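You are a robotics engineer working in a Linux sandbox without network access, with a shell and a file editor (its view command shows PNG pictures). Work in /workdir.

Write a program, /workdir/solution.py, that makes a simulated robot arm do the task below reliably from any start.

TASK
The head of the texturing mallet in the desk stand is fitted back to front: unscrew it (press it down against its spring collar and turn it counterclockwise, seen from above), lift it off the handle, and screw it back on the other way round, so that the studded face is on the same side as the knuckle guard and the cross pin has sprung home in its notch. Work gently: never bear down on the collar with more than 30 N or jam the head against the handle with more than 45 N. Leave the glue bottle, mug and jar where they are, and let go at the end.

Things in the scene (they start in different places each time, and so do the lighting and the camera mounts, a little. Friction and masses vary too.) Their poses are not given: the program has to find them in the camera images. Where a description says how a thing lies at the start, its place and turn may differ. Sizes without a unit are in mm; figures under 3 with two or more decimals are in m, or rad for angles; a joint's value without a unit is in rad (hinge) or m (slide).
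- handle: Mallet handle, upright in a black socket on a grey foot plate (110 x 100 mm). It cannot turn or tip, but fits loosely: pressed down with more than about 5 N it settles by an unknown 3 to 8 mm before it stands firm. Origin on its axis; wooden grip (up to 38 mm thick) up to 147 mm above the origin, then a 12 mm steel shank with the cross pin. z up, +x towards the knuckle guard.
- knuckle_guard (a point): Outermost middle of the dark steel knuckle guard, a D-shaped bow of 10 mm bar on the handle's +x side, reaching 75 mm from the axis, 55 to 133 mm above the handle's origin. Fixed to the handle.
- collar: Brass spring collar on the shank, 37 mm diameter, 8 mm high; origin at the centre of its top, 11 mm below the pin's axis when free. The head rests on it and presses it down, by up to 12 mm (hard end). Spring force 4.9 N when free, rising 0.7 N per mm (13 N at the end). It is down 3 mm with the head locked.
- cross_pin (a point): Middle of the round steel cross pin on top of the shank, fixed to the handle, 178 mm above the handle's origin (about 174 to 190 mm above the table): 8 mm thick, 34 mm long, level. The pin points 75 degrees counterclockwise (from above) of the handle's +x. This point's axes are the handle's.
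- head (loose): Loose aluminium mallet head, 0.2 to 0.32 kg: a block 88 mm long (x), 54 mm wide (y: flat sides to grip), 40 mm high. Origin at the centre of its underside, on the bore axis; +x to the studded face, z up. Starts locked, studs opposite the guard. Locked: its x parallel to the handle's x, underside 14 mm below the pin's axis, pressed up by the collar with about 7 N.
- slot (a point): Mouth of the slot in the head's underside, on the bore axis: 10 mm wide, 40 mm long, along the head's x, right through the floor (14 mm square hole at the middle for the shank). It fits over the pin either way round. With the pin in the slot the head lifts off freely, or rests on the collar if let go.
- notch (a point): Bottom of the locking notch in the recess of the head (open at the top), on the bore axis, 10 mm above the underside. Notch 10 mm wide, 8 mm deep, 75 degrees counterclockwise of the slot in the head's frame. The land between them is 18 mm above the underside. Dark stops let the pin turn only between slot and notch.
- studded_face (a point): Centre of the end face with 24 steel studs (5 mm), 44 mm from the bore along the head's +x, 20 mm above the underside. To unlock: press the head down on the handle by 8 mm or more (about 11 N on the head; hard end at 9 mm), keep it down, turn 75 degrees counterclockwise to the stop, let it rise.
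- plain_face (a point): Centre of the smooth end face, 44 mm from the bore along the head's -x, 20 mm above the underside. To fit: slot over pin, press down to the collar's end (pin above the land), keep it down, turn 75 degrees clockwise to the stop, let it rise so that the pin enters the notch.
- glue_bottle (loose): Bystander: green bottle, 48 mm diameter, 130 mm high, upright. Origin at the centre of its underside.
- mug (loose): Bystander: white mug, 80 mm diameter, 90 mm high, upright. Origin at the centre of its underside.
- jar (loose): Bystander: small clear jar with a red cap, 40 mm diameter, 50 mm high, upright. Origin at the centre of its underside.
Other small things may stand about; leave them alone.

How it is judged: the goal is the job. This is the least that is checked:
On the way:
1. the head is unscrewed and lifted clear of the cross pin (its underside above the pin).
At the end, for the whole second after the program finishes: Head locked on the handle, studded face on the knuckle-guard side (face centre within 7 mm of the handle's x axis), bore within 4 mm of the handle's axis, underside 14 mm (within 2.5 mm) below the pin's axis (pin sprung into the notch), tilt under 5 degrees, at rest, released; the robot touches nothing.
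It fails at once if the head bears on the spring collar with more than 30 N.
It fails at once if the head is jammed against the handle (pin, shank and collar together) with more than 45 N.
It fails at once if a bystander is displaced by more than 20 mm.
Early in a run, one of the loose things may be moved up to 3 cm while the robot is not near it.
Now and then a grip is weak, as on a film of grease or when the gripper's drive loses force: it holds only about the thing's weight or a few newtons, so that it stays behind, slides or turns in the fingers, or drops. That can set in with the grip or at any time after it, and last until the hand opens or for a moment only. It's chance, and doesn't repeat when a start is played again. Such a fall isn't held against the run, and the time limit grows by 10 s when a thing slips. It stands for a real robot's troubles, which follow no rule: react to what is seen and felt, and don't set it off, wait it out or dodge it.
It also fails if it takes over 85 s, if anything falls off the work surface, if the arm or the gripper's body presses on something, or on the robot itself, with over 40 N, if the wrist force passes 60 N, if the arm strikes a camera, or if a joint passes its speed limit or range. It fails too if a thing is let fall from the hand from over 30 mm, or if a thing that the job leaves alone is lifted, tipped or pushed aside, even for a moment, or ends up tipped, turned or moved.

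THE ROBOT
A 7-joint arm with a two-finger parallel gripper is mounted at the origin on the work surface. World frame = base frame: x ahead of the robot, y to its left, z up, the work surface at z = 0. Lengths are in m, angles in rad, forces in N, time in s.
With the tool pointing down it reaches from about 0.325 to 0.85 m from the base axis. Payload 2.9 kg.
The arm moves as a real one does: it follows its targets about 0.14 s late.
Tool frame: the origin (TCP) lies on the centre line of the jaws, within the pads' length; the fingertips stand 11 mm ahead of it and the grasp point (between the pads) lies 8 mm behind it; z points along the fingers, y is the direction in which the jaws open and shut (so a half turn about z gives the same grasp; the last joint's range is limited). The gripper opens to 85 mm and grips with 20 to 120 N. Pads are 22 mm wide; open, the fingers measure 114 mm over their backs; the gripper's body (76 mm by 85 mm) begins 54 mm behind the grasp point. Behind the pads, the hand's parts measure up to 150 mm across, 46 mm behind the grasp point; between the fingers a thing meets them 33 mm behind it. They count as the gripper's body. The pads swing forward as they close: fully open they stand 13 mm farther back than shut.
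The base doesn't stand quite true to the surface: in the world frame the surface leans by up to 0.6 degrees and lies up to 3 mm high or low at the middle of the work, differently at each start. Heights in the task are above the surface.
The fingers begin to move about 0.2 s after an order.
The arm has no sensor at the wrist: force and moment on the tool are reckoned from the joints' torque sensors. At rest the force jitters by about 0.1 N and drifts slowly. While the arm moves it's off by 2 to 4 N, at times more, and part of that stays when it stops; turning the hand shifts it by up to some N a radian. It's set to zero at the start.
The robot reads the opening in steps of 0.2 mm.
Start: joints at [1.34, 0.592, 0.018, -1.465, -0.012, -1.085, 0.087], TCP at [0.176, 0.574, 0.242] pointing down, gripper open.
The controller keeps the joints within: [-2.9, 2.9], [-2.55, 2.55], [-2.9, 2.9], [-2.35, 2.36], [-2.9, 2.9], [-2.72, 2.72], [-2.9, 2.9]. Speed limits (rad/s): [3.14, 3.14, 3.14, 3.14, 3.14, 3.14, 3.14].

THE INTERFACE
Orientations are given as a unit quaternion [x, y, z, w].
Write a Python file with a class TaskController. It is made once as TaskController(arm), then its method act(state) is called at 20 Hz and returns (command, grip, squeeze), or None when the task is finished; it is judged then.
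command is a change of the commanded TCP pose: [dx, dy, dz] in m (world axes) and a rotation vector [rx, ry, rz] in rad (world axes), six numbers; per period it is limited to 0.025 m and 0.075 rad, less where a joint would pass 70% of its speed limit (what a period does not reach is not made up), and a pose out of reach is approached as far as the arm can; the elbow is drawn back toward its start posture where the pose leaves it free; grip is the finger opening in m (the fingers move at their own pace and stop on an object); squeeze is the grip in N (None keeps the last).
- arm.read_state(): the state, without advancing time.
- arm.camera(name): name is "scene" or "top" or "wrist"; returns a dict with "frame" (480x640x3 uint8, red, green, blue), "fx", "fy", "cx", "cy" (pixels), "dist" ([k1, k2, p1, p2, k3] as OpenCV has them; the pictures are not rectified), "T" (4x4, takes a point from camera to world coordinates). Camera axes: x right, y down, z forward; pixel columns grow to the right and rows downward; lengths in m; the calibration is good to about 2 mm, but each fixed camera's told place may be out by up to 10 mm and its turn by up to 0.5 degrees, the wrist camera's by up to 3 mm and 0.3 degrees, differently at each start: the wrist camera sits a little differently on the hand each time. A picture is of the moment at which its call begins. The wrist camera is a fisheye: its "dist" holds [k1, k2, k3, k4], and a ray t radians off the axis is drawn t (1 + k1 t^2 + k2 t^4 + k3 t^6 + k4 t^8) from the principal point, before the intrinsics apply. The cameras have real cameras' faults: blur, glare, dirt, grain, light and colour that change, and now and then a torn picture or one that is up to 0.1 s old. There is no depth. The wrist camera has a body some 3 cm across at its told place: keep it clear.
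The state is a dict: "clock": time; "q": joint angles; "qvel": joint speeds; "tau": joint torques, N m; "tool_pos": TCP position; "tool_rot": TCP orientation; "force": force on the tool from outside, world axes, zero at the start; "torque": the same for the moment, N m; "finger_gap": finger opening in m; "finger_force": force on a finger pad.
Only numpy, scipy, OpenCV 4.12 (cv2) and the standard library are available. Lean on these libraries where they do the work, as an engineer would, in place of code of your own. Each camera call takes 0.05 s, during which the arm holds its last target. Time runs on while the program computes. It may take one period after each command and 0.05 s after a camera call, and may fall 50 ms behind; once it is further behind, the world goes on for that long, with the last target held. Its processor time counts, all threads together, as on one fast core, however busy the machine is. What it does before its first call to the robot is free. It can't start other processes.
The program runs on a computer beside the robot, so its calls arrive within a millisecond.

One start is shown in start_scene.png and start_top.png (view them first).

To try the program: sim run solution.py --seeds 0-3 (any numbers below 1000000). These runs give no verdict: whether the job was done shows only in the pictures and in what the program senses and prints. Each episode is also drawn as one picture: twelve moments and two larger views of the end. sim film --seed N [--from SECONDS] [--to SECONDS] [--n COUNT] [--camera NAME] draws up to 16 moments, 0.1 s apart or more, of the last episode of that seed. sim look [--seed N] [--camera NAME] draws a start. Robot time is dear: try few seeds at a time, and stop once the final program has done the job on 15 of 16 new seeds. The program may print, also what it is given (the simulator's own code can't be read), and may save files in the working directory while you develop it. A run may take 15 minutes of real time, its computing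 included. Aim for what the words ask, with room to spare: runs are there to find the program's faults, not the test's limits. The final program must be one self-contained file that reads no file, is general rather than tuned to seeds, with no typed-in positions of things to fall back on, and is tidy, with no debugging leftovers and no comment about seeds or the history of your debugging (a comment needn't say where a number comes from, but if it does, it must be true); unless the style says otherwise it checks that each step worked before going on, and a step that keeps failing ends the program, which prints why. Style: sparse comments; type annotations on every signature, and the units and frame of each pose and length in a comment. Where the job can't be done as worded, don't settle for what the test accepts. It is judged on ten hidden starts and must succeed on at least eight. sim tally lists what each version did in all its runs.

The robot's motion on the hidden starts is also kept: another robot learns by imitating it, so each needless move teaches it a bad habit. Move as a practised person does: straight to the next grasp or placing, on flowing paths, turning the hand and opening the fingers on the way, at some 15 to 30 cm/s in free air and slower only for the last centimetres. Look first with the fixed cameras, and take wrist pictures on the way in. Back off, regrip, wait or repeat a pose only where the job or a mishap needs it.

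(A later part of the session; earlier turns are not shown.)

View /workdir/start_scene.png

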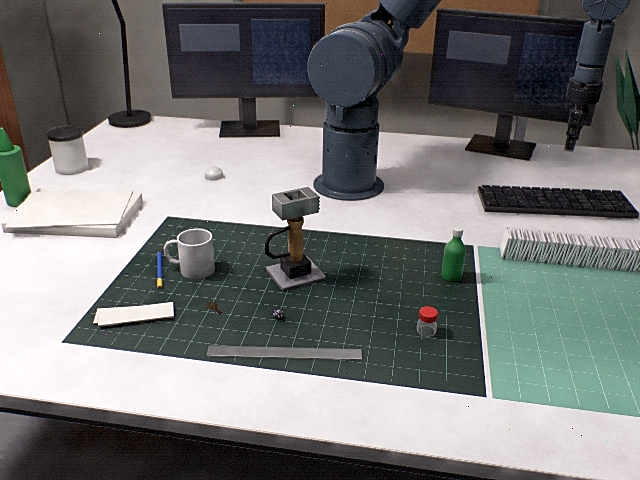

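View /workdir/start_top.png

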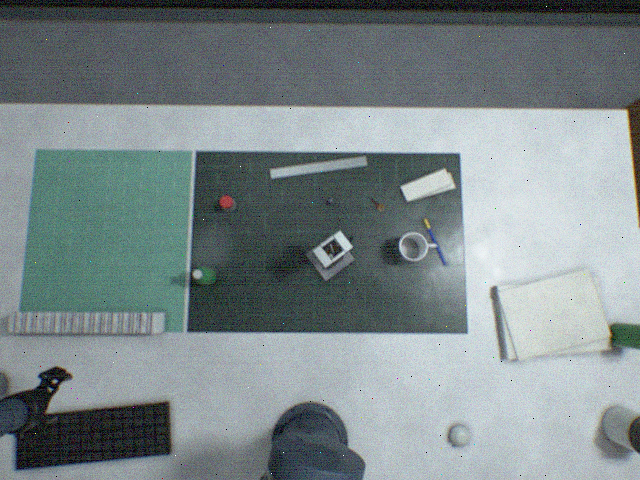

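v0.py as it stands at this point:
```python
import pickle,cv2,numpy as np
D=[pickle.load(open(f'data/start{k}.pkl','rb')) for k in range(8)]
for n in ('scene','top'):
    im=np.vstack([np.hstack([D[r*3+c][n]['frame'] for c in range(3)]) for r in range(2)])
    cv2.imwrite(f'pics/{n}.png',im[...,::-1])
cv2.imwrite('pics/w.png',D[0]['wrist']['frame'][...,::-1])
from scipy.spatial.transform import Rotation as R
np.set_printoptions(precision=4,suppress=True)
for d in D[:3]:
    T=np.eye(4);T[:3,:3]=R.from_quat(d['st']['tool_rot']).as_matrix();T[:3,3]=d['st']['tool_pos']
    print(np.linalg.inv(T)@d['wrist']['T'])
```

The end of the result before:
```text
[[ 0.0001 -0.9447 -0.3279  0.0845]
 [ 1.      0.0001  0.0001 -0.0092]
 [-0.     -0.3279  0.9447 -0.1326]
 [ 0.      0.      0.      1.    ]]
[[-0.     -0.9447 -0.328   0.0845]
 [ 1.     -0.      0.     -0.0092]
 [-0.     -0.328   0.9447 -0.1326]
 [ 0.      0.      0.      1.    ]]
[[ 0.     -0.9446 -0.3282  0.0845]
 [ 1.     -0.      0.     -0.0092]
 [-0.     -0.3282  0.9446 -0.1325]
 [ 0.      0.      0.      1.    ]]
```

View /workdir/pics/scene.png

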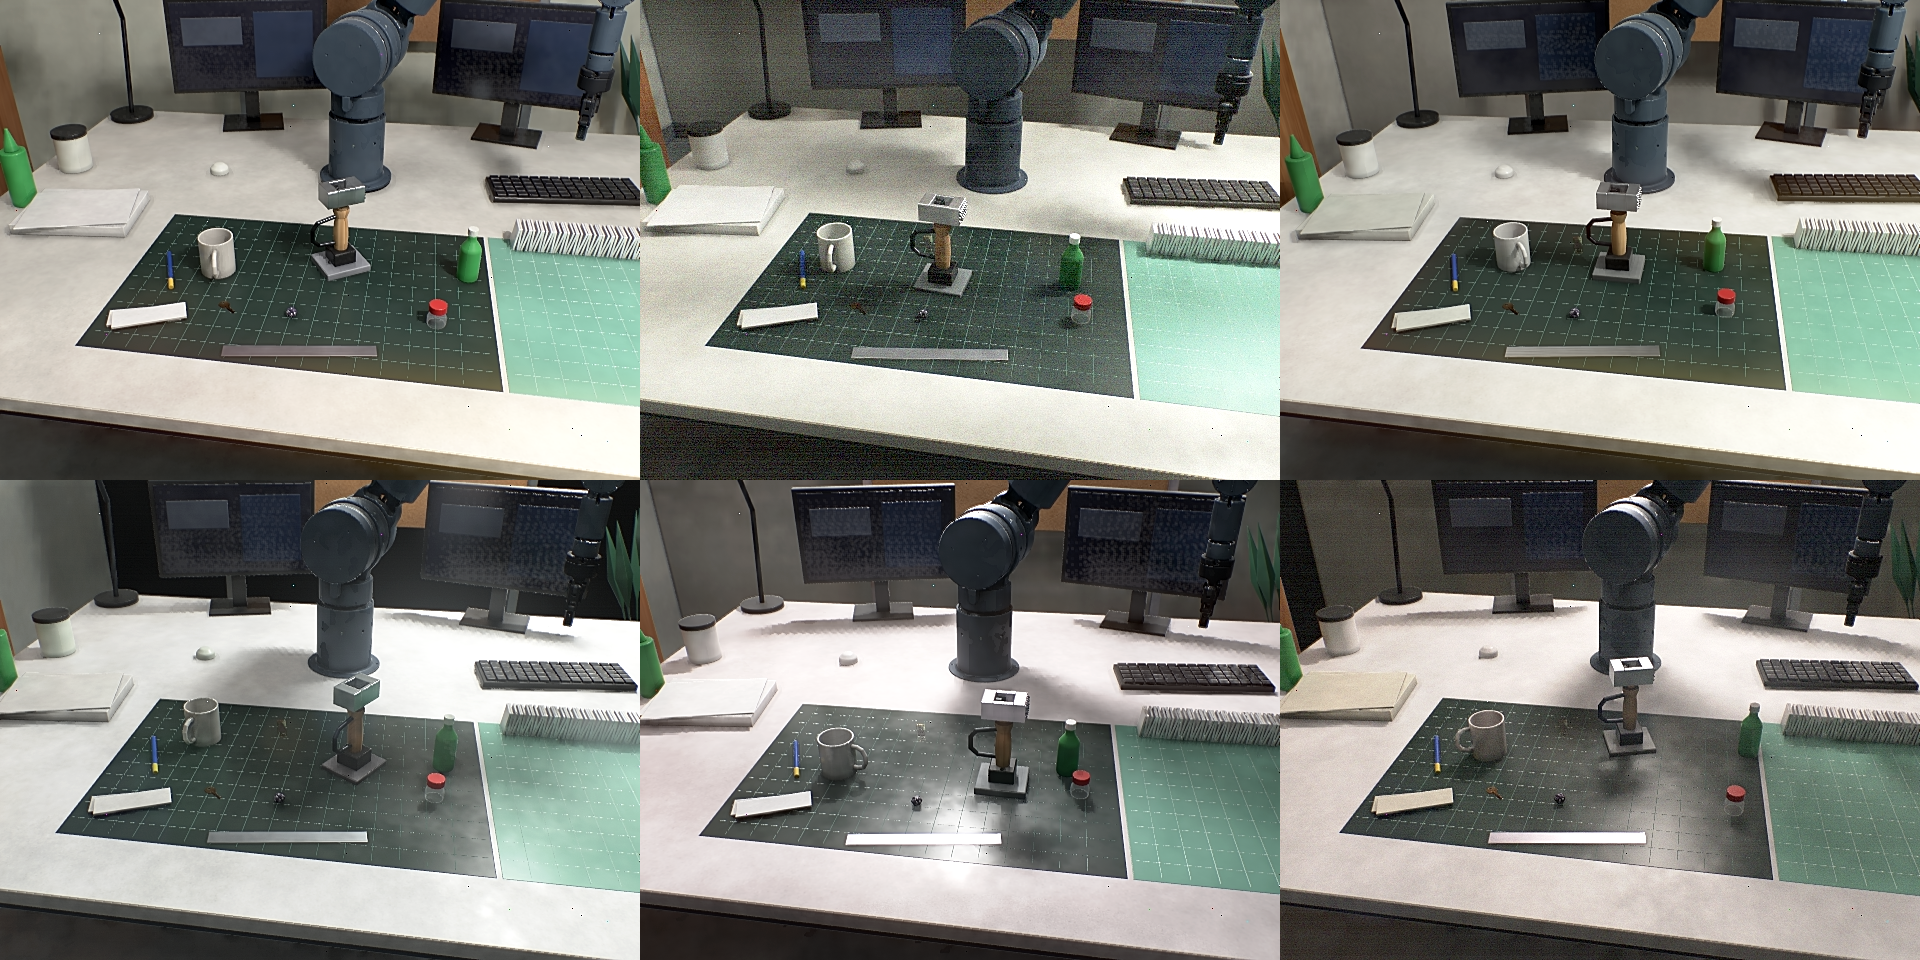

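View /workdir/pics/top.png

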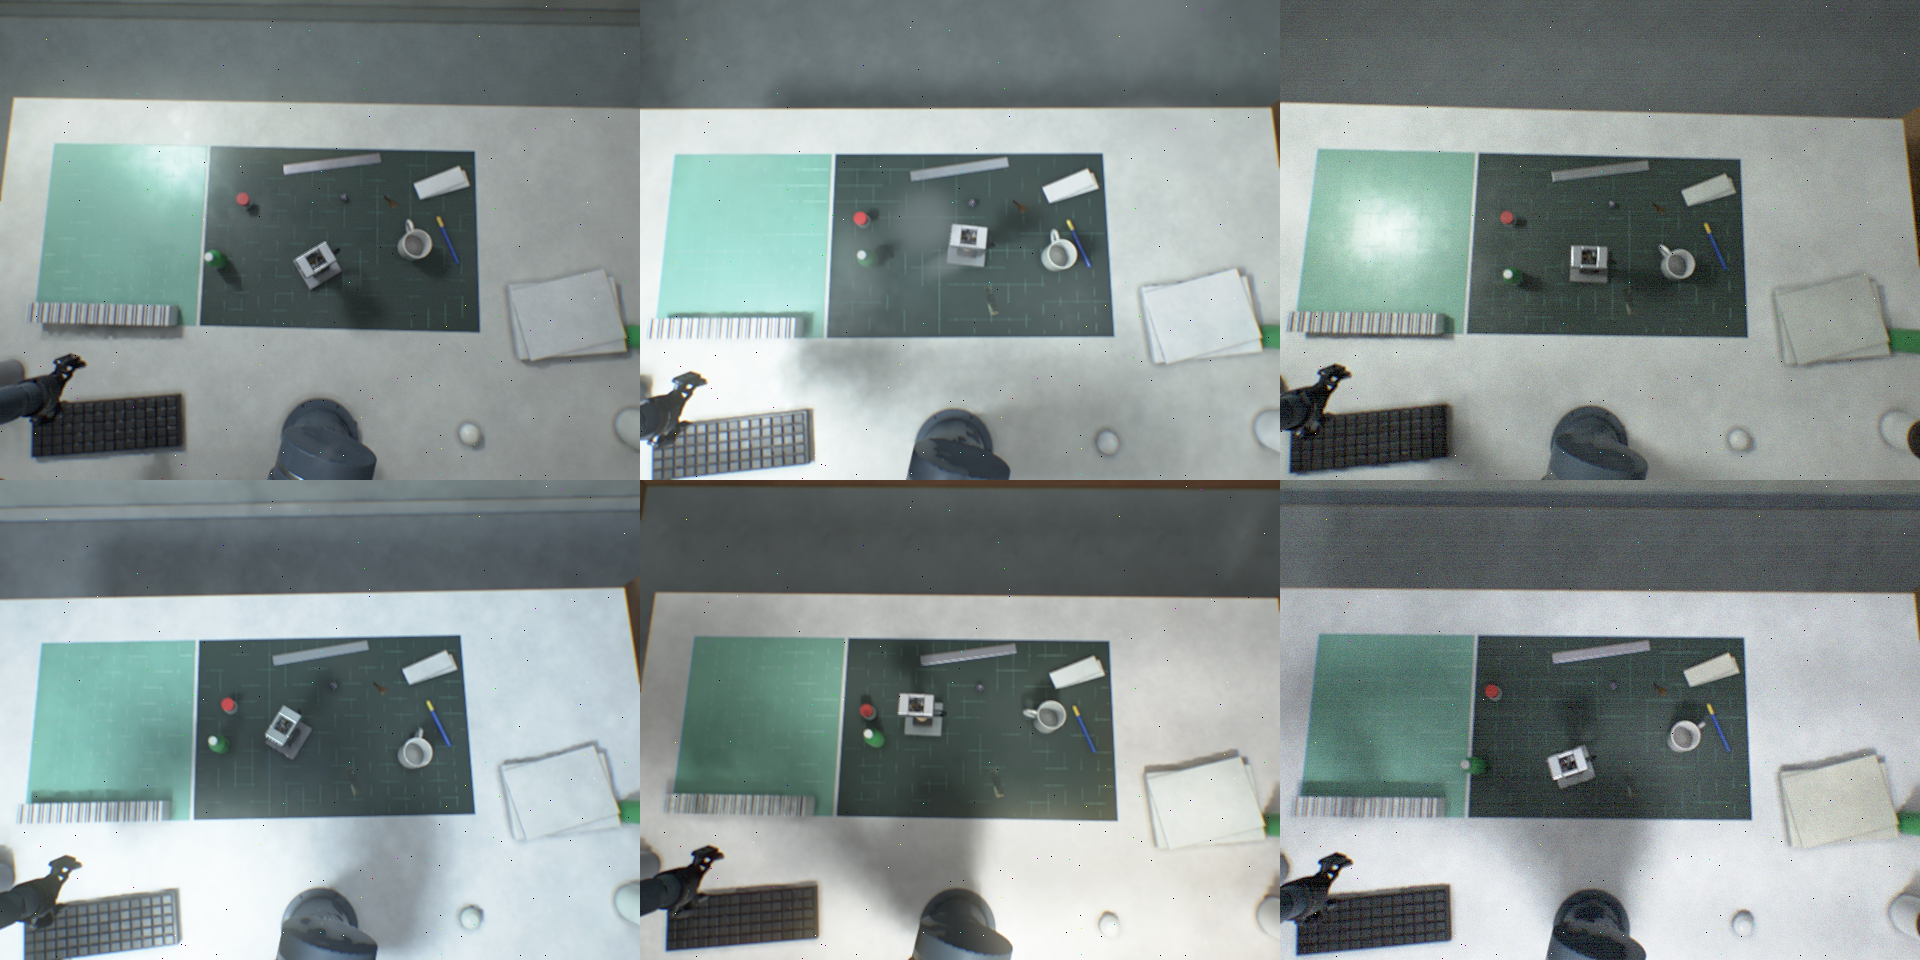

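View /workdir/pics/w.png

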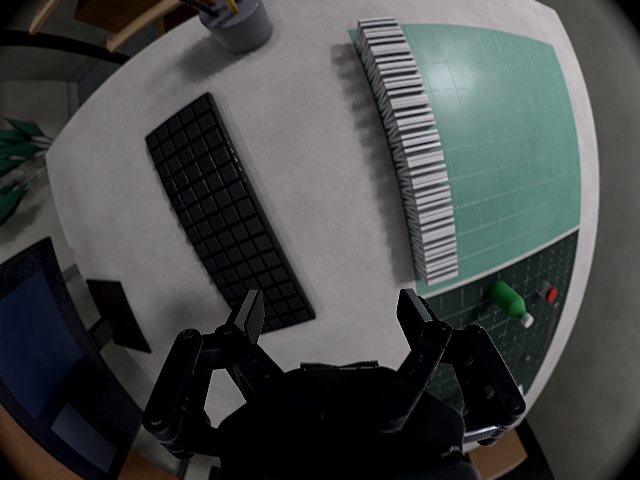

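```bash
cd /workdir; cat > v1.py <<'E'
import pickle,cv2,numpy as np
D=[pickle.load(open(f'data/start{k}.pkl','rb')) for k in range(8)]
def proj(c,P):
    p=(P-c['T'][:3,3])@c['T'][:3,:3]; return np.array([c['fx']*p[0]/p[2]+c['cx'],c['fy']*p[1]/p[2]+c['cy']])
rows=[]
for n,w in (('scene',(150,150)),('top',(150,150))):
    ims=[]
    for d in D:
        u=proj(d[n],np.array([.53,0.02,.12])).astype(int)
        ims.append(cv2.resize(d[n]['frame'][u[1]-75:u[1]+75,u[0]-75:u[0]+75],None,fx=3,fy=3,interpolation=cv2.INTER_CUBIC))
    rows+= [np.hstack(ims[:4]),np.hstack(ims[4:])]
cv2.imwrite('pics/z.png',np.vstack(rows)[...,::-1])
E
python3 v1.py
```

View /workdir/pics/z.png

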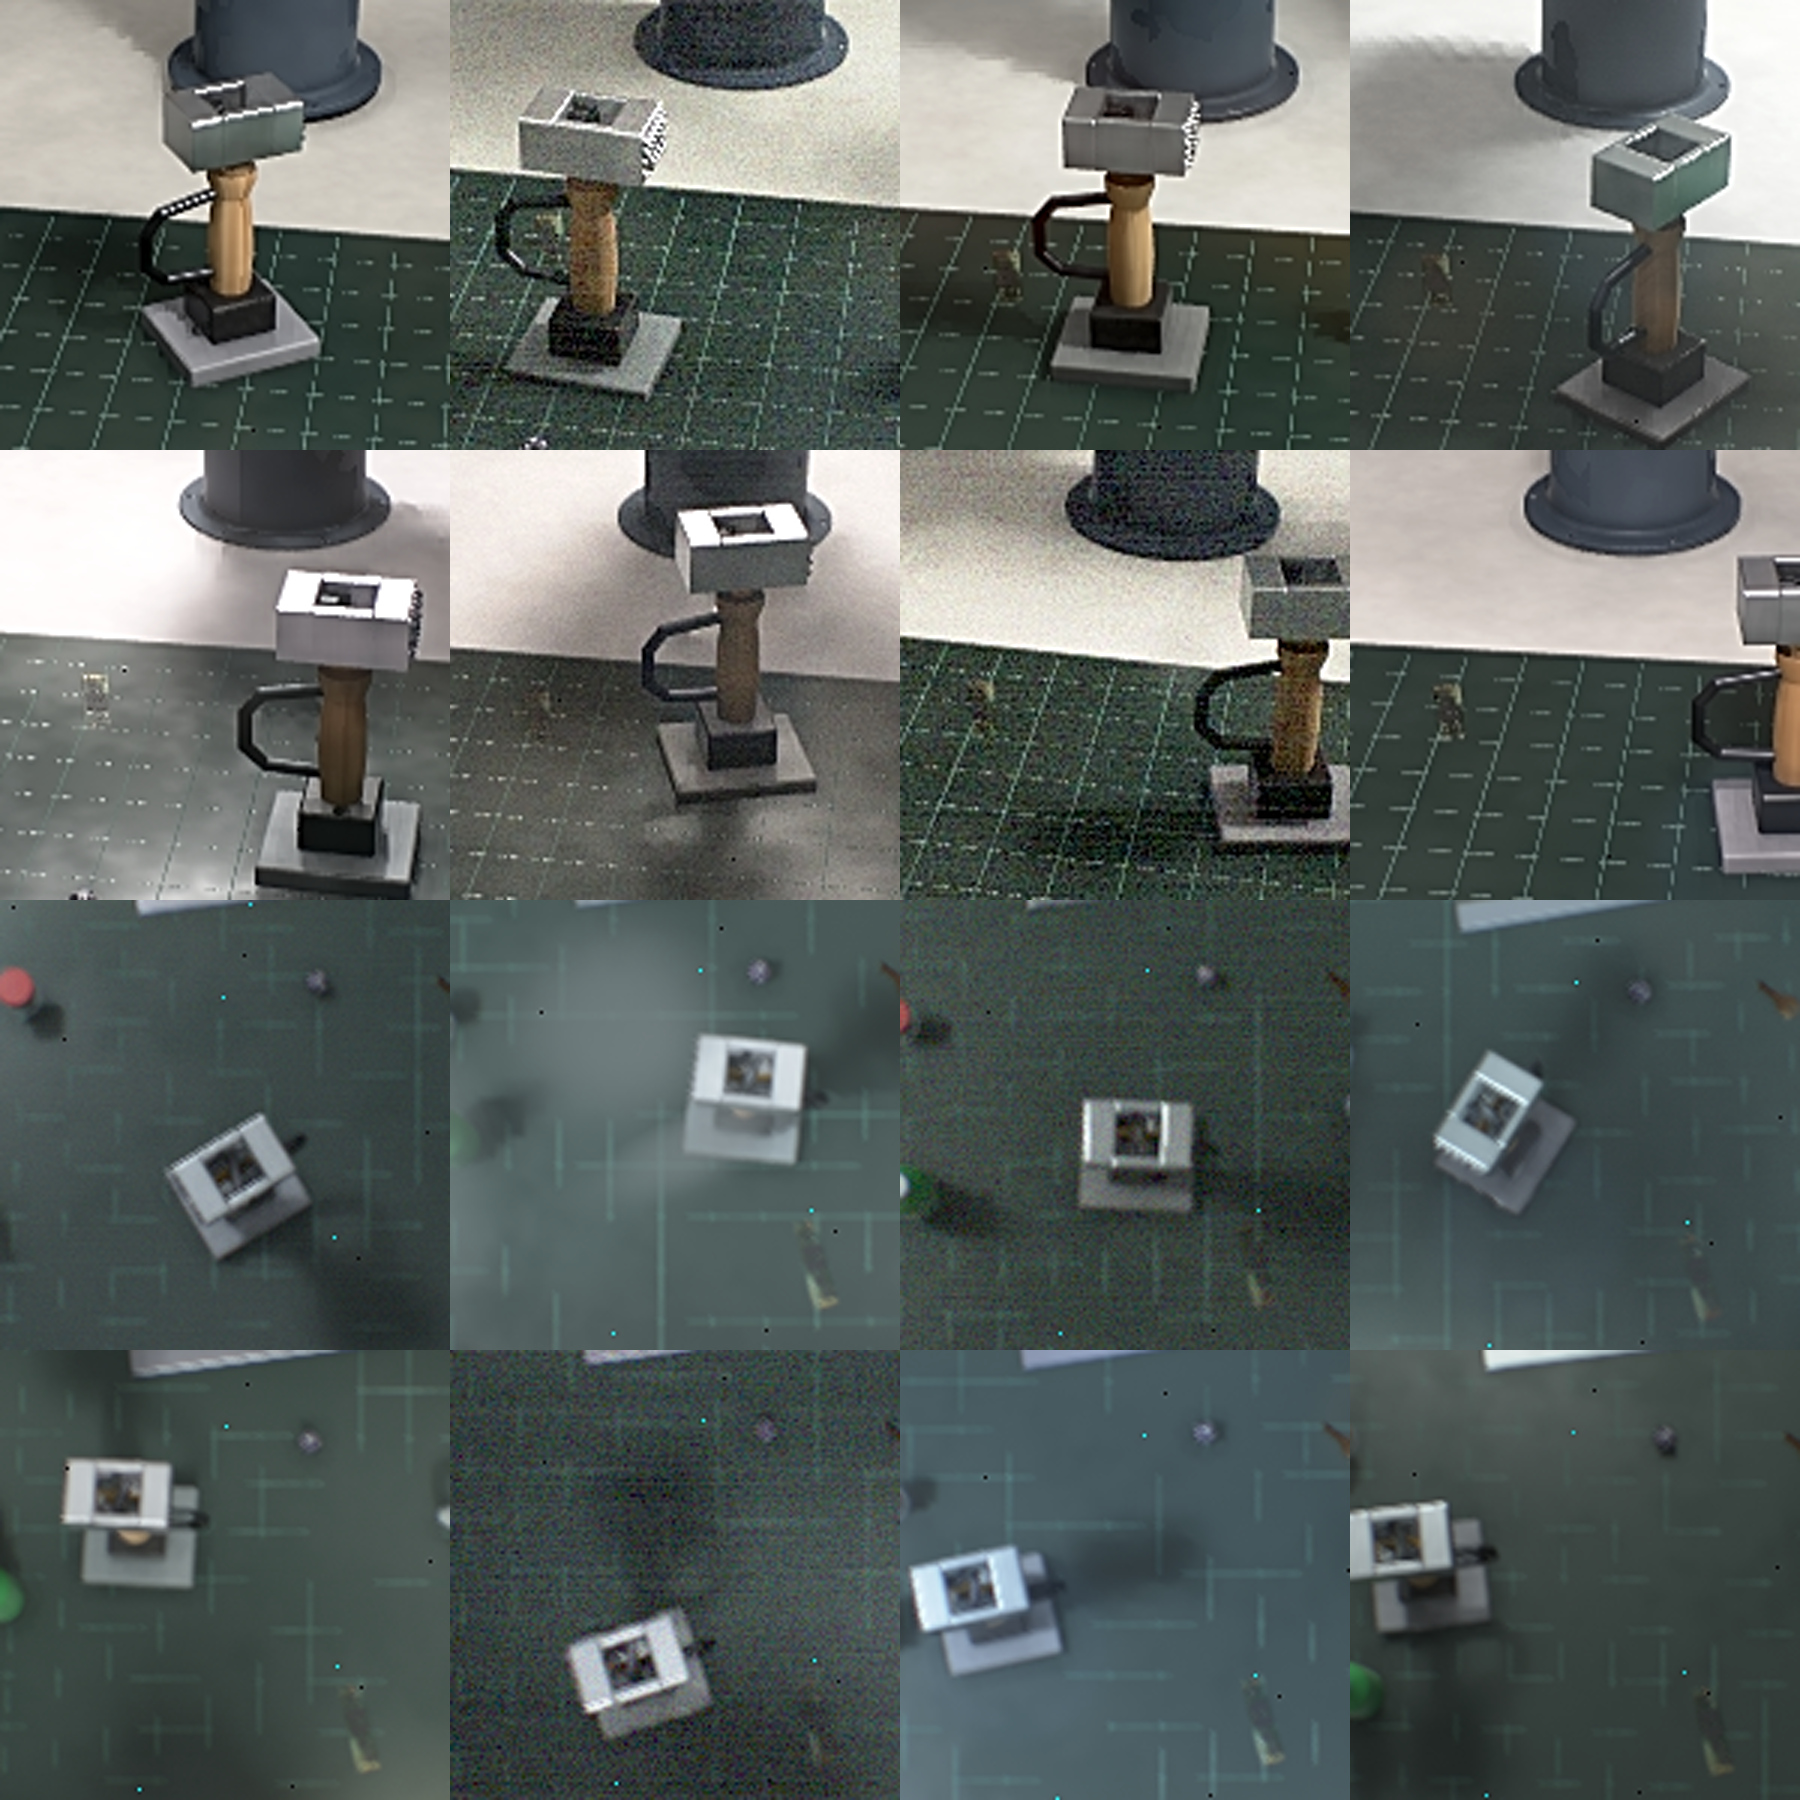

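```bash
cd /workdir; cat > vis0.py <<'E'
import numpy as np, cv2
def project(c,P):
    p=(P-c['T'][:3,3])@c['T'][:3,:3]
    if len(c['dist'])==4:
        r=np.hypot(p[...,0],p[...,1])+1e-12; t=np.arctan2(r,p[...,2]); k=c['dist']
        s=t*(1+t*t*(k[0]+t*t*(k[1]+t*t*(k[2]+t*t*k[3]))))/r
    else: s=1/p[...,2]
    return np.stack([c['fx']*p[...,0]*s+c['cx'],c['fy']*p[...,1]*s+c['cy']],-1)
def ortho(c,img,x0,y0,nx,ny,res,z):
    X,Y=np.meshgrid(x0+res*np.arange(nx),y0+res*np.arange(ny))
    uv=project(c,np.stack([X,Y,np.full_like(X,z)],-1)).astype(np.float32)
    return cv2.remap(img,uv[...,0],uv[...,1],cv2.INTER_LINEAR)
def templ(yaw,res):
    n=int(0.058/res); g=(np.arange(-n*4-2,n*4+2)+.5)*res/4
    X,Y=np.meshgrid(g,g); u=abs(X*np.cos(yaw)+Y*np.sin(yaw)); v=abs(-X*np.sin(yaw)+Y*np.cos(yaw))
    face=(u<.044)&(v<.027); hole=(u<.02)&(v<.02); ring=(u<.052)&(v<.035)&~face; face&=~hole
    t=face/face.sum()-.5*hole/hole.sum()-.5*ring/ring.sum()
    return cv2.resize(t.astype(np.float32),(2*n+1,2*n+1),interpolation=cv2.INTER_AREA)*16
def find(c):
    res=.003
    g=cv2.medianBlur(cv2.cvtColor(c['frame'],cv2.COLOR_RGB2GRAY),3).astype(np.float32)
    o=np.log(ortho(c,g,.25,-.4,200,267,res,.212)+20)
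    out=[]
    for yaw in np.radians(np.arange(0,180,6)):
        t=templ(yaw,res); s=cv2.matchTemplate(o,t,cv2.TM_CCOEFF_NORMED); _,m,_,l=cv2.minMaxLoc(s); n=len(t)//2
        out.append((m,.25+(l[0]+n)*res,-.4+(l[1]+n)*res,yaw))
    out.sort(reverse=True); b=out[0]
    other=[o for o in out if np.hypot(o[1]-b[1],o[2]-b[2])>.03]
    return b,(other[0] if other else None)
if __name__=='__main__':
    import pickle
    for k in range(8):
        d=pickle.load(open(f'data/start{k}.pkl','rb')); b,o=find(d['top']); print(np.round(b[:3],3),np.degrees(b[3]).round(),o and np.round(o,2))
E
python3 vis0.py
cat > probe1.py <<'E'
import numpy as np, pickle, os, time, cv2
from scipy.spatial.transform import Rotation as R
E
sed -n '2,/^if __name/p' vis0.py | head -n -1 >> probe1.py
cat >> probe1.py <<'E'
def down(y): return R.from_euler('z',y)*R.from_euler('x',np.pi)
class TaskController:
    def __init__(s, arm): s.arm=arm; s.g=s.run(); s.log=[]; s.pics=[]; s.grip=.085; s.tag=''
    def act(s, st):
        s.st=st
        try: c=next(s.g)
        except StopIteration:
            pickle.dump((s.log,s.pics),open(f'/workdir/data/p1_{s.name}.pkl','wb')); return None
        s.log.append(dict(st,p=s.p.copy(),yaw=s.yaw,tag=s.tag))
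        return c,s.grip,60
    def step(s,p,yaw):
        r=down(yaw); c=np.r_[p-s.p,(r*s.r.inv()).as_rotvec()]; s.p=np.array(p); s.r=r; s.yaw=yaw; return c
    def move(s,p,yaw,T,pic=0):
        p0,y0=s.p.copy(),s.yaw; n=int(T*20)
        for i in range(1,n+1):
            u=i/n; u=u*u*(3-2*u)
            if pic and i%pic==0: s.pic()
            yield s.step(p0+(np.array(p)-p0)*u,y0+(yaw-y0)*u)
    def pic(s): 
        st=s.arm.read_state(); s.pics.append(dict(s.arm.camera('wrist'),st=st,tag=s.tag))
    def run(s):
        s.p=s.st['tool_pos'].copy(); s.r=R.from_quat(s.st['tool_rot']); m=s.r.as_matrix(); s.yaw=np.arctan2(m[1,0],m[0,0])
        b,_=find(s.arm.camera('top')); _,x,y,yaw=b; s.name=f'{x:.3f}_{y:.3f}'; print(b)
        yaw=(yaw-1)%np.pi+1-np.pi
        s.tag='go'; yield from s.move([x,y,.31],yaw,4,8)
        s.tag='hover'; yield from s.move([x,y,.31],yaw,.5); s.pic()
        yield from s.move([x,y,.25],yaw,1); yield from s.move([x,y,.25],yaw,.5); s.pic()
        yield from s.move([x,y,.23],yaw,.5); yield from s.move([x,y,.23],yaw,.5); s.pic()
        yield from s.move([x,y,.33],yaw,1)
        s.tag='cw'; yield from s.move([x,y,.33],np.radians(-225),4); yield from s.move(s.p,s.yaw,1)
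        s.tag='ccw'; yield from s.move([x,y,.33],np.radians(225),10);yield from s.move(s.p,s.yaw,1)
        s.tag='back'; yield from s.move([x,y,.33],np.radians(100),3);yield from s.move(s.p,s.yaw,1)
E
sim run probe1.py --seeds 0; cat > a1.py <<'E'
import pickle,glob,numpy as np,cv2
from scipy.spatial.transform import Rotation as R
np.set_printoptions(precision=2,suppress=True,linewidth=200)
log,pics=pickle.load(open(glob.glob('data/p1_*')[0],'rb'))
for l in log[::6]:
    m=R.from_quat(l['tool_rot']).as_matrix()
    print(f"{l['clock']:.2f}",l['tag'],'cmd',round(np.degrees(l['yaw'])),'is',round(np.degrees(np.arctan2(m[1,0],m[0,0])),1),'tilt',np.degrees(m[:2,2]),'dp',(l['tool_pos']-l['p'])*1e3,l['q'],l['force'],l['torque'][2].round(2))
cv2.imwrite('pics/w.png',np.vstack([np.hstack([p['frame'] for p in pics[a:b]]) for a,b in((-6,-3),(-3,None))])[...,::-1])
E
python3 a1.py
```

View /workdir/pics/w.png

```text
[0.669 0.484 0.014] 120.0 [0.44 0.61 0.18 1.15]
[ 0.666  0.562 -0.04 ] 84.0 [0.45 0.62 0.2  1.99]
[0.687 0.514 0.014] 90.0 [0.49 0.6  0.19 0.94]
[0.645 0.532 0.095] 150.0 [0.46 0.61 0.21 2.09]
[0.648 0.589 0.113] 90.0 [0.47 0.54 0.22 0.  ]
[0.595 0.448 0.056] 108.0 [ 0.39  0.57 -0.26  2.51]
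[0.712 0.511 0.149] 102.0 [0.36 0.43 0.09 0.31]
[0.653 0.544 0.17 ] 96.0 [0.42 0.74 0.07 0.  ]
seed 0: ran (30.0 s)
  peaks (forces smoothed over 0.04 s; joint_speed as a share of its limit): {'wrist_N': 1.87, 'joint_speed': 0.7}
  printed:
    (0.666082501411438, 0.562, -0.040000000000000036, np.float64(1.4660765716752369))
seed 0 drawn, picture: /workdir/pics/film_9_0.png
1 run
0.00 go cmd 73 is 73.0 tilt [-0.11  0.  ] dp [-0.18  0.29 -0.03] [ 1.34  0.59  0.02 -1.47 -0.01 -1.08  0.09] [0. 0. 0.] -0.0
0.35 go cmd 69 is 72.1 tilt [0.1  0.15] dp [-5.65 12.32  1.01] [ 1.34  0.59  0.01 -1.47 -0.01 -1.08  0.1 ] [-1.22  0.06 -0.34] 0.04
0.70 go cmd 61 is 66.5 tilt [0.11 0.01] dp [-13.06  20.15  -1.35] [ 1.34  0.57 -0.02 -1.51  0.01 -1.07  0.15] [-0.46  0.64 -0.98] -0.02
1.05 go cmd 49 is 55.9 tilt [0.12 0.05] dp [-15.26  25.96  -1.75] [ 1.32  0.53 -0.09 -1.56  0.05 -1.05  0.24] [ 0.81  0.56 -1.2 ] -0.05
1.40 go cmd 34 is 40.9 tilt [ 0.15 -0.03] dp [-14.25  25.02  -1.5 ] [ 1.28  0.49 -0.17 -1.63  0.09 -1.02  0.37] [ 4.12 -1.59 -0.85] -0.13
1.70 go cmd 17 is 26.8 tilt [ 0.09 -0.01] dp [-22.46  37.73  -3.22] [ 1.23  0.47 -0.24 -1.67  0.13 -1.01  0.48] [ 3.54 -3.16 -0.48] -0.14
2.05 go cmd -2 is 8.9 tilt [0.12 0.09] dp [-23.75  40.84  -3.22] [ 1.15  0.44 -0.32 -1.71  0.16 -1.01  0.62] [ 5.56 -5.08 -0.68] -0.3
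2.40 go cmd -21 is -10.5 tilt [0.66 0.48] dp [-20.17  41.46  -3.22] [ 1.03  0.44 -0.4  -1.71  0.19 -1.01  0.75] [ 5.23 -4.5  -0.93] -0.39
2.75 go cmd -40 is -31.3 tilt [0.7  0.47] dp [-17.53  28.86  -0.19] [ 0.87  0.45 -0.46 -1.69  0.22 -1.04  0.89] [  5.79 -12.19   0.28] -0.53
3.05 go cmd -57 is -47.0 tilt [0.66 0.43] dp [-22.07  36.18  -1.17] [ 0.73  0.48 -0.48 -1.63  0.25 -1.08  1.  ] [  5.27 -11.9   -1.43] -0.64
3.40 go cmd -72 is -63.6 tilt [0.67 0.33] dp [-19.04  30.87  -0.55] [ 0.58  0.52 -0.49 -1.55  0.27 -1.12  1.14] [  1.04 -12.18  -0.23] -0.61
3.75 go cmd -84 is -78.3 tilt [ 0.74 -0.  ] dp [-14.52  18.53   1.33] [ 0.44  0.56 -0.48 -1.47  0.27 -1.16  1.28] [ -0.06 -12.07  -1.63] -0.65
4.10 go cmd -92 is -89.7 tilt [0.73 0.24] dp [-7.65  8.78  2.  ] [ 0.32  0.6  -0.45 -1.39  0.27 -1.2   1.41] [ -0.73 -15.52  -0.68] -0.7
4.40 go cmd -96 is -94.5 tilt [0.06 0.06] dp [-2.5   5.29 -0.09] [ 0.26  0.62 -0.42 -1.35  0.25 -1.23  1.48] [ -2.06 -14.28  -1.17] -0.67
4.75 hover cmd -96 is -96.0 tilt [-0.42 -0.12] dp [ 2.14 -0.01 -3.09] [ 0.23  0.62 -0.38 -1.34  0.22 -1.23  1.52] [ -1.93 -14.47  -0.53] -0.66
5.05 hover cmd -96 is -96.0 tilt [-0.32 -0.  ] dp [ 0.76 -0.03  1.32] [ 0.21  0.59 -0.34 -1.35  0.2  -1.23  1.54] [ -1.87 -14.2   -0.46] -0.66
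5.40 hover cmd -96 is -96.0 tilt [-0.17 -0.  ] dp [ 0.95 -0.23 12.23] [ 0.19  0.58 -0.3  -1.37  0.18 -1.21  1.55] [ -1.67 -14.07  -0.31] -0.65
5.70 hover cmd -96 is -96.1 tilt [0.3  0.07] dp [ 1.74 -0.26 19.82] [ 0.18  0.58 -0.27 -1.42  0.16 -1.16  1.56] [ -1.65 -14.62  -0.96] -0.7
6.00 hover cmd -96 is -96.1 tilt [-0.09  0.01] dp [ 1.11 -0.22  8.37] [ 0.16  0.6  -0.25 -1.46  0.16 -1.1   1.56] [ -1.25 -13.21  -0.94] -0.62
6.30 hover cmd -96 is -96.1 tilt [-0.3  -0.05] dp [ 0.93 -0.52 -1.25] [ 0.15  0.61 -0.22 -1.48  0.14 -1.08  1.57] [ -1.51 -13.67  -0.66] -0.63
6.60 hover cmd -96 is -96.1 tilt [-0.46 -0.06] dp [ 0.49 -0.46 -2.48] [ 0.14  0.6  -0.2  -1.49  0.13 -1.08  1.59] [ -1.69 -14.2    0.12] -0.64
6.95 hover cmd -96 is -96.0 tilt [0.03 0.  ] dp [ 1.61 -0.24 11.18] [ 0.13  0.59 -0.18 -1.5   0.12 -1.06  1.59] [ -2.46 -14.     0.24] -0.67
7.25 hover cmd -96 is -96.1 tilt [0.19 0.02] dp [ 1.8  -0.28  4.24] [ 0.12  0.6  -0.17 -1.52  0.11 -1.03  1.6 ] [ -1.15 -14.35  -1.88] -0.66
7.55 hover cmd -96 is -96.1 tilt [-0.15 -0.03] dp [ 1.22 -0.42 -0.05] [ 0.11  0.6  -0.15 -1.53  0.1  -1.03  1.61] [ -0.9  -13.86  -0.24] -0.63
7.90 hover cmd -96 is -96.1 tilt [-0.36 -0.08] dp [  1.05  -0.6  -17.64] [ 0.1   0.6  -0.14 -1.53  0.09 -1.02  1.62] [ -0.55 -13.3   -1.05] -0.59
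8.20 hover cmd -96 is -96.1 tilt [-0.15 -0.04] dp [  0.41  -0.64 -26.44] [ 0.09  0.55 -0.13 -1.5   0.07 -1.09  1.63] [ -1.62 -14.32   0.12] -0.67
8.50 hover cmd -96 is -96.1 tilt [ 0.05 -0.03] dp [  1.12  -0.62 -18.53] [ 0.08  0.51 -0.11 -1.45  0.06 -1.19  1.64] [ -1.01 -13.24  -0.65] -0.61
8.80 cw cmd -97 is -96.1 tilt [ 0.02 -0.02] dp [ 1.52 -0.48 -0.26] [ 0.07  0.49 -0.09 -1.41  0.05 -1.25  1.65] [ -1.22 -14.05  -0.41] -0.65
9.10 cw cmd -101 is -98.0 tilt [-0.18 -0.01] dp [ 0.91 -0.37 -0.28] [ 0.07  0.49 -0.09 -1.41  0.04 -1.25  1.69] [ -2.61 -14.52  -1.04] -0.7
9.40 cw cmd -108 is -103.2 tilt [ 0.01 -0.04] dp [ 2.46 -0.73  1.24] [ 0.07  0.49 -0.09 -1.41  0.04 -1.25  1.78] [ -2.69 -13.77  -1.38] -0.67
9.70 cw cmd -118 is -111.9 tilt [ 0.34 -0.22] dp [ 2.45 -4.27  4.94] [ 0.08  0.49 -0.11 -1.4   0.05 -1.25  1.92] [ -3.55 -14.7   -1.03] -0.68
10.00 cw cmd -130 is -122.9 tilt [ 0.53 -0.17] dp [ 2.52 -4.25  6.79] [ 0.09  0.49 -0.13 -1.39  0.06 -1.26  2.1 ] [ -5.66 -14.14  -1.06] -0.68
10.30 cw cmd -144 is -135.7 tilt [ 0.52 -0.14] dp [ 2.5  -4.21  6.57] [ 0.11  0.5  -0.16 -1.38  0.08 -1.26  2.31] [ -5.81 -12.65  -0.2 ] -0.55
10.60 cw cmd -158 is -149.7 tilt [ 0.52 -0.1 ] dp [ 2.46 -4.14  6.43] [ 0.12  0.51 -0.19 -1.37  0.1  -1.26  2.54] [ -7.24 -11.33   0.  ] -0.51
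10.90 cw cmd -173 is -164.1 tilt [ 0.55 -0.03] dp [ 2.36 -4.05  6.54] [ 0.15  0.52 -0.23 -1.36  0.12 -1.26  2.77] [-8.05 -9.22 -1.08] -0.42
11.20 cw cmd -186 is -178.5 tilt [0.57 0.46] dp [ 1.03 -4.78  7.2 ] [ 0.28  0.64 -0.52 -1.27  0.32 -1.3   2.88] [-9.25 -7.76 -1.1 ] -0.34
11.50 cw cmd -199 is 168.0 tilt [0.08 0.5 ] dp [ 0.46 -3.81  2.93] [ 0.39  0.87 -0.94 -1.16  0.69 -1.42  2.89] [-9.22 -5.94 -0.35] -0.24
11.80 cw cmd -210 is 156.4 tilt [0.01 0.53] dp [0.91 0.78 2.65] [ 0.4   1.11 -1.35 -1.1   1.07 -1.61  2.9 ] [-7.41 -3.44 -0.7 ] -0.15
12.10 cw cmd -218 is 146.9 tilt [-0.11  0.38] dp [2.43 1.52 3.47] [ 0.3   1.34 -1.78 -1.09  1.46 -1.87  2.9 ] [-8.64 -4.05 -0.17] -0.12
12.40 cw cmd -224 is 139.7 tilt [-0.48  0.38] dp [ 0.26 -0.11  3.4 ] [ 0.09  1.56 -2.31 -1.16  1.91 -2.25  2.9 ] [-8.05 -1.76  0.05] -0.1
12.70 cw cmd -225 is 136.6 tilt [-0.14  0.31] dp [-10.65  -6.53   1.04] [ 0.02  1.61 -2.45 -1.23  2.01 -2.36  2.9 ] [-7.34 -2.16 -0.35] -0.08
13.00 cw cmd -225 is 136.2 tilt [0.29 0.18] dp [-12.32  -6.31   0.44] [ 0.02  1.62 -2.46 -1.25  2.01 -2.37  2.9 ] [-6.58 -2.61 -0.14] -0.05
13.30 cw cmd -225 is 136.0 tilt [0.33 0.13] dp [-12.52  -7.03  -0.23] [ 0.02  1.62 -2.46 -1.25  2.01 -2.37  2.9 ] [-7.08 -3.08 -0.43] -0.04
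13.60 cw cmd -225 is 136.0 tilt [0.35 0.12] dp [-12.53  -7.16  -0.28] [ 0.02  1.62 -2.46 -1.25  2.01 -2.37  2.9 ] [-7.66 -2.74  0.06] -0.07
13.90 ccw cmd -224 is 136.0 tilt [0.36 0.12] dp [-12.53  -7.16  -0.28] [ 0.02  1.62 -2.46 -1.25  2.01 -2.37  2.9 ] [-7.55 -2.7   0.06] -0.07
14.20 ccw cmd -221 is 137.2 tilt [0.35 0.12] dp [-12.54  -7.17  -0.3 ] [ 0.02  1.62 -2.46 -1.25  2.01 -2.37  2.88] [-7.63 -2.66 -0.22] -0.08
14.50 ccw cmd -216 is 141.6 tilt [0.35 0.13] dp [-12.57  -7.19  -0.28] [ 0.02  1.62 -2.46 -1.25  2.01 -2.37  2.8 ] [-7.91 -2.87  0.23] -0.1
14.80 ccw cmd -209 is 147.6 tilt [0.19 0.52] dp [-13.69  -6.73  -1.57] [ 0.02  1.62 -2.45 -1.25  2.01 -2.37  2.69] [-8.16 -3.15  0.23] -0.09
15.10 ccw cmd -199 is 155.0 tilt [-0.21  0.65] dp [-15.43  -9.02  -6.79] [ 0.09  1.59 -2.31 -1.22  1.89 -2.26  2.56] [-8.97 -4.13  0.3 ] -0.18
15.40 ccw cmd -188 is 164.7 tilt [-0.19  0.8 ] dp [-16.07  -8.83  -6.02] [ 0.18  1.51 -2.11 -1.19  1.73 -2.1   2.42] [-9.28 -5.82 -1.04] -0.21
15.70 ccw cmd -176 is 176.1 tilt [-0.38  0.93] dp [-17.26  -9.15  -6.36] [ 0.26  1.41 -1.9  -1.16  1.55 -1.95  2.28] [-8.25 -6.1   0.47] -0.24
16.00 ccw cmd -162 is -171.0 tilt [-0.61  1.05] dp [-18.76  -9.38  -6.66] [ 0.33  1.3  -1.69 -1.15  1.37 -1.8   2.13] [-8.75 -8.6   0.06] -0.33
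16.30 ccw cmd -147 is -156.7 tilt [-0.92  1.1 ] dp [-20.12  -9.65  -7.16] [ 0.37  1.19 -1.49 -1.15  1.19 -1.68  1.96] [ -8.12 -10.87  -0.68] -0.4
16.60 ccw cmd -131 is -140.6 tilt [-1.03  0.92] dp [-17.82  -9.09  -5.89] [ 0.4   1.08 -1.3  -1.15  1.02 -1.57  1.78] [ -6.54 -11.31  -0.01] -0.48
16.90 ccw cmd -113 is -123.9 tilt [-1.27  0.88] dp [-19.02  -9.55  -6.06] [ 0.4   0.97 -1.13 -1.17  0.85 -1.49  1.58] [ -4.11 -14.01  -0.46] -0.52
17.20 ccw cmd -95 is -105.8 tilt [-1.48  0.79] dp [-19.49  -5.11  -6.19] [ 0.4   0.88 -0.96 -1.2   0.69 -1.42  1.36] [ -2.94 -13.91  -0.81] -0.59
17.50 ccw cmd -76 is -87.3 tilt [-1.67  0.65] dp [-20.42  -5.49  -6.34] [ 0.38  0.79 -0.81 -1.23  0.55 -1.37  1.13] [ -0.81 -15.35  -1.31] -0.64
17.80 ccw cmd -57 is -68.2 tilt [-1.79  0.49] dp [-21.11  -6.02  -6.47] [ 0.34  0.71 -0.66 -1.27  0.43 -1.33  0.87] [  1.53 -12.65  -0.36] -0.55
18.10 ccw cmd -37 is -48.6 tilt [-1.85  0.33] dp [-21.67  -6.53  -6.58] [ 0.29  0.64 -0.53 -1.31  0.32 -1.3   0.6 ] [  3.47 -12.16  -0.3 ] -0.53
18.40 ccw cmd -17 is -28.6 tilt [-1.85  0.18] dp [-22.09  -7.    -6.7 ] [ 0.24  0.59 -0.41 -1.35  0.23 -1.28  0.32] [ 5.48 -9.95 -0.77] -0.46
18.70 ccw cmd 3 is -8.4 tilt [-1.8   0.06] dp [-22.43  -7.41  -6.79] [ 0.18  0.54 -0.3  -1.39  0.16 -1.27  0.02] [ 5.65 -7.71 -1.22] -0.35
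19.00 ccw cmd 24 is 11.8 tilt [-1.72 -0.02] dp [-22.69  -7.76  -6.89] [ 0.13  0.5  -0.2  -1.43  0.1  -1.25 -0.29] [ 4.83 -5.07 -0.54] -0.22
19.30 ccw cmd 44 is 32.0 tilt [-1.61 -0.04] dp [-22.89  -8.03  -6.95] [ 0.08  0.47 -0.12 -1.46  0.05 -1.24 -0.61] [ 3.03 -2.23 -1.11] -0.11
19.60 ccw cmd 63 is 51.9 tilt [-1.5  -0.01] dp [-23.04  -8.25  -7.  ] [ 0.03  0.44 -0.04 -1.49  0.02 -1.24 -0.93] [ 2.46  0.06 -0.62] -0.09
19.90 ccw cmd 83 is 71.4 tilt [-1.41  0.05] dp [-23.16  -8.44  -7.03] [-0.02  0.42  0.02 -1.51 -0.01 -1.23 -1.24] [0.43 0.5  0.17] -0.04
20.20 ccw cmd 101 is 90.4 tilt [-1.34  0.15] dp [-23.25  -8.58  -7.05] [-0.05  0.41  0.07 -1.53 -0.03 -1.23 -1.56] [-2.35  0.69 -0.55] -0.01
20.50 ccw cmd 119 is 108.8 tilt [-1.31  0.26] dp [-23.31  -8.69  -7.05] [-0.09  0.4   0.12 -1.55 -0.04 -1.23 -1.86] [-4.27 -0.13 -0.51] -0.0
20.80 ccw cmd 136 is 126.3 tilt [-1.32  0.38] dp [-23.36  -8.78  -7.06] [-0.12  0.39  0.15 -1.56 -0.05 -1.23 -2.16] [-7.2  -1.43 -0.42] -0.06
21.10 ccw cmd 152 is 142.9 tilt [-1.34  0.48] dp [-23.35  -8.84  -7.06] [-0.14  0.38  0.18 -1.57 -0.06 -1.22 -2.44] [-7.95 -2.62 -0.04] -0.11
21.40 ccw cmd 167 is 158.4 tilt [-1.37  0.57] dp [-23.13  -8.88  -7.13] [-0.16  0.37  0.21 -1.57 -0.07 -1.22 -2.7 ] [-7.82 -4.42 -0.07] -0.13
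21.70 ccw cmd 180 is 172.4 tilt [-1.72  0.8 ] dp [-23.19  -7.75  -9.35] [-0.32  0.33  0.43 -1.65 -0.13 -1.22 -2.88] [-9.05 -7.07 -0.41] -0.22
22.00 ccw cmd 192 is -176.0 tilt [-1.43  0.75] dp [-22.26  -7.86  -5.71] [-0.82  0.25  1.07 -1.83 -0.21 -1.22 -2.89] [-9.42 -8.08 -0.36] -0.31
22.30 ccw cmd 203 is -164.7 tilt [-0.65  0.01] dp [-18.36  -9.46  -2.63] [-1.18  0.28  1.59 -1.93 -0.29 -1.24 -2.89] [-7.88 -9.47 -0.  ] -0.35
22.60 ccw cmd 211 is -155.0 tilt [-0.96  0.04] dp [-19.02 -10.71  -4.49] [-1.29  0.4   1.85 -1.97 -0.39 -1.32 -2.89] [ -8.28 -10.57  -0.4 ] -0.45
22.90 ccw cmd 218 is -147.2 tilt [-1.13  0.03] dp [-19.01 -10.66  -5.33] [-1.31  0.55  1.99 -1.99 -0.49 -1.43 -2.89] [ -7.13 -10.5    0.18] -0.45
23.20 ccw cmd 222 is -141.9 tilt [-1.26  0.04] dp [-19.35 -15.49  -6.09] [-1.31  0.67  2.08 -1.99 -0.56 -1.54 -2.89] [ -8.27 -10.9   -0.54] -0.52
23.50 ccw cmd 225 is -137.8 tilt [-0.87  0.05] dp [-16.87 -12.76  -4.65] [-1.29  0.76  2.15 -2.   -0.61 -1.62 -2.89] [ -6.82 -12.24  -0.37] -0.54
23.80 ccw cmd 225 is -135.8 tilt [-0.47  0.21] dp [-14.61  -7.74  -3.  ] [-1.27  0.8   2.18 -2.   -0.63 -1.66 -2.89] [ -6.76 -13.25  -0.63] -0.58
24.10 ccw cmd 225 is -135.7 tilt [-0.25  0.29] dp [-12.93  -6.94  -1.03] [-1.27  0.8   2.18 -1.99 -0.63 -1.66 -2.89] [ -5.87 -13.07  -1.75] -0.54
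24.40 ccw cmd 225 is -135.7 tilt [-0.2   0.33] dp [-12.5   -6.78  -0.55] [-1.27  0.8   2.18 -1.99 -0.63 -1.66 -2.89] [ -5.7  -13.49  -1.14] -0.55
24.70 back cmd 225 is -135.7 tilt [-0.22  0.45] dp [-12.42  -6.72  -0.82] [-1.27  0.8   2.18 -1.99 -0.63 -1.66 -2.9 ] [ -6.55 -12.64  -0.77] -0.56
25.00 back cmd 220 is -136.9 tilt [-0.22  0.45] dp [-12.41  -6.65  -0.82] [-1.27  0.8   2.18 -1.99 -0.63 -1.66 -2.87] [ -6.27 -12.8   -0.72] -0.54
25.30 back cmd 210 is -143.6 tilt [0.03 0.3 ] dp [-11.16  -4.08   0.  ] [-1.27  0.78  2.17 -1.99 -0.62 -1.64 -2.77] [ -7.92 -11.15  -0.33] -0.55
25.60 back cmd 195 is -155.6 tilt [-0.05  0.43] dp [-12.03  -3.87  -1.16] [-1.29  0.7   2.11 -1.99 -0.58 -1.56 -2.62] [ -7.6  -10.96  -0.57] -0.42
25.90 back cmd 178 is -171.4 tilt [0.01 0.17] dp [-12.38  -3.44  -0.3 ] [-1.31  0.53  2.   -1.98 -0.49 -1.42 -2.47] [-8.45 -9.04 -1.11] -0.35
26.20 back cmd 159 is 170.2 tilt [-0.02 -0.01] dp [-13.4   -8.02  -0.55] [-1.29  0.38  1.82 -1.96 -0.38 -1.3  -2.31] [-9.61 -6.99 -1.05] -0.27
26.50 back cmd 141 is 151.6 tilt [ 0.05 -0.2 ] dp [-13.5   -7.74  -0.33] [-1.17  0.27  1.59 -1.93 -0.29 -1.23 -2.13] [-9.47 -3.67  0.32] -0.22
26.80 back cmd 124 is 133.8 tilt [ 0.05 -0.19] dp [-13.59  -7.21  -0.82] [-1.02  0.24  1.36 -1.89 -0.26 -1.21 -1.91] [-6.81 -2.39 -0.02] -0.07
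27.10 back cmd 111 is 118.4 tilt [ 0.03 -0.26] dp [-13.71  -6.9   -1.15] [-0.88  0.24  1.16 -1.85 -0.24 -1.2  -1.7 ] [-4.65 -0.77 -0.96] -0.02
27.40 back cmd 102 is 107.0 tilt [ 0.3  -0.61] dp [-13.52  -6.73   1.76] [-0.76  0.24  1.01 -1.82 -0.23 -1.2  -1.55] [-3.7   0.47 -0.41] -0.04
27.70 back cmd 100 is 100.8 tilt [ 0.46 -0.7 ] dp [-13.19  -6.46   3.19] [-0.66  0.25  0.88 -1.78 -0.22 -1.2  -1.48] [-4.15  0.2  -1.11] -0.01
28.00 back cmd 100 is 99.7 tilt [ 0.5  -0.63] dp [-12.88  -6.18   3.07] [-0.58  0.26  0.78 -1.75 -0.21 -1.2  -1.48] [-4.93  0.29 -0.65] 0.0
28.30 back cmd 100 is 99.4 tilt [ 0.44 -0.22] dp [-12.62  -6.73   0.39] [-0.52  0.28  0.69 -1.73 -0.19 -1.2  -1.51] [-3.78  0.61 -0.52] -0.01
28.60 back cmd 100 is 99.3 tilt [ 0.41 -0.09] dp [-12.5   -6.57  -0.58] [-0.45  0.29  0.61 -1.7  -0.18 -1.2  -1.53] [-2.98  0.32 -0.31] 0.01
```

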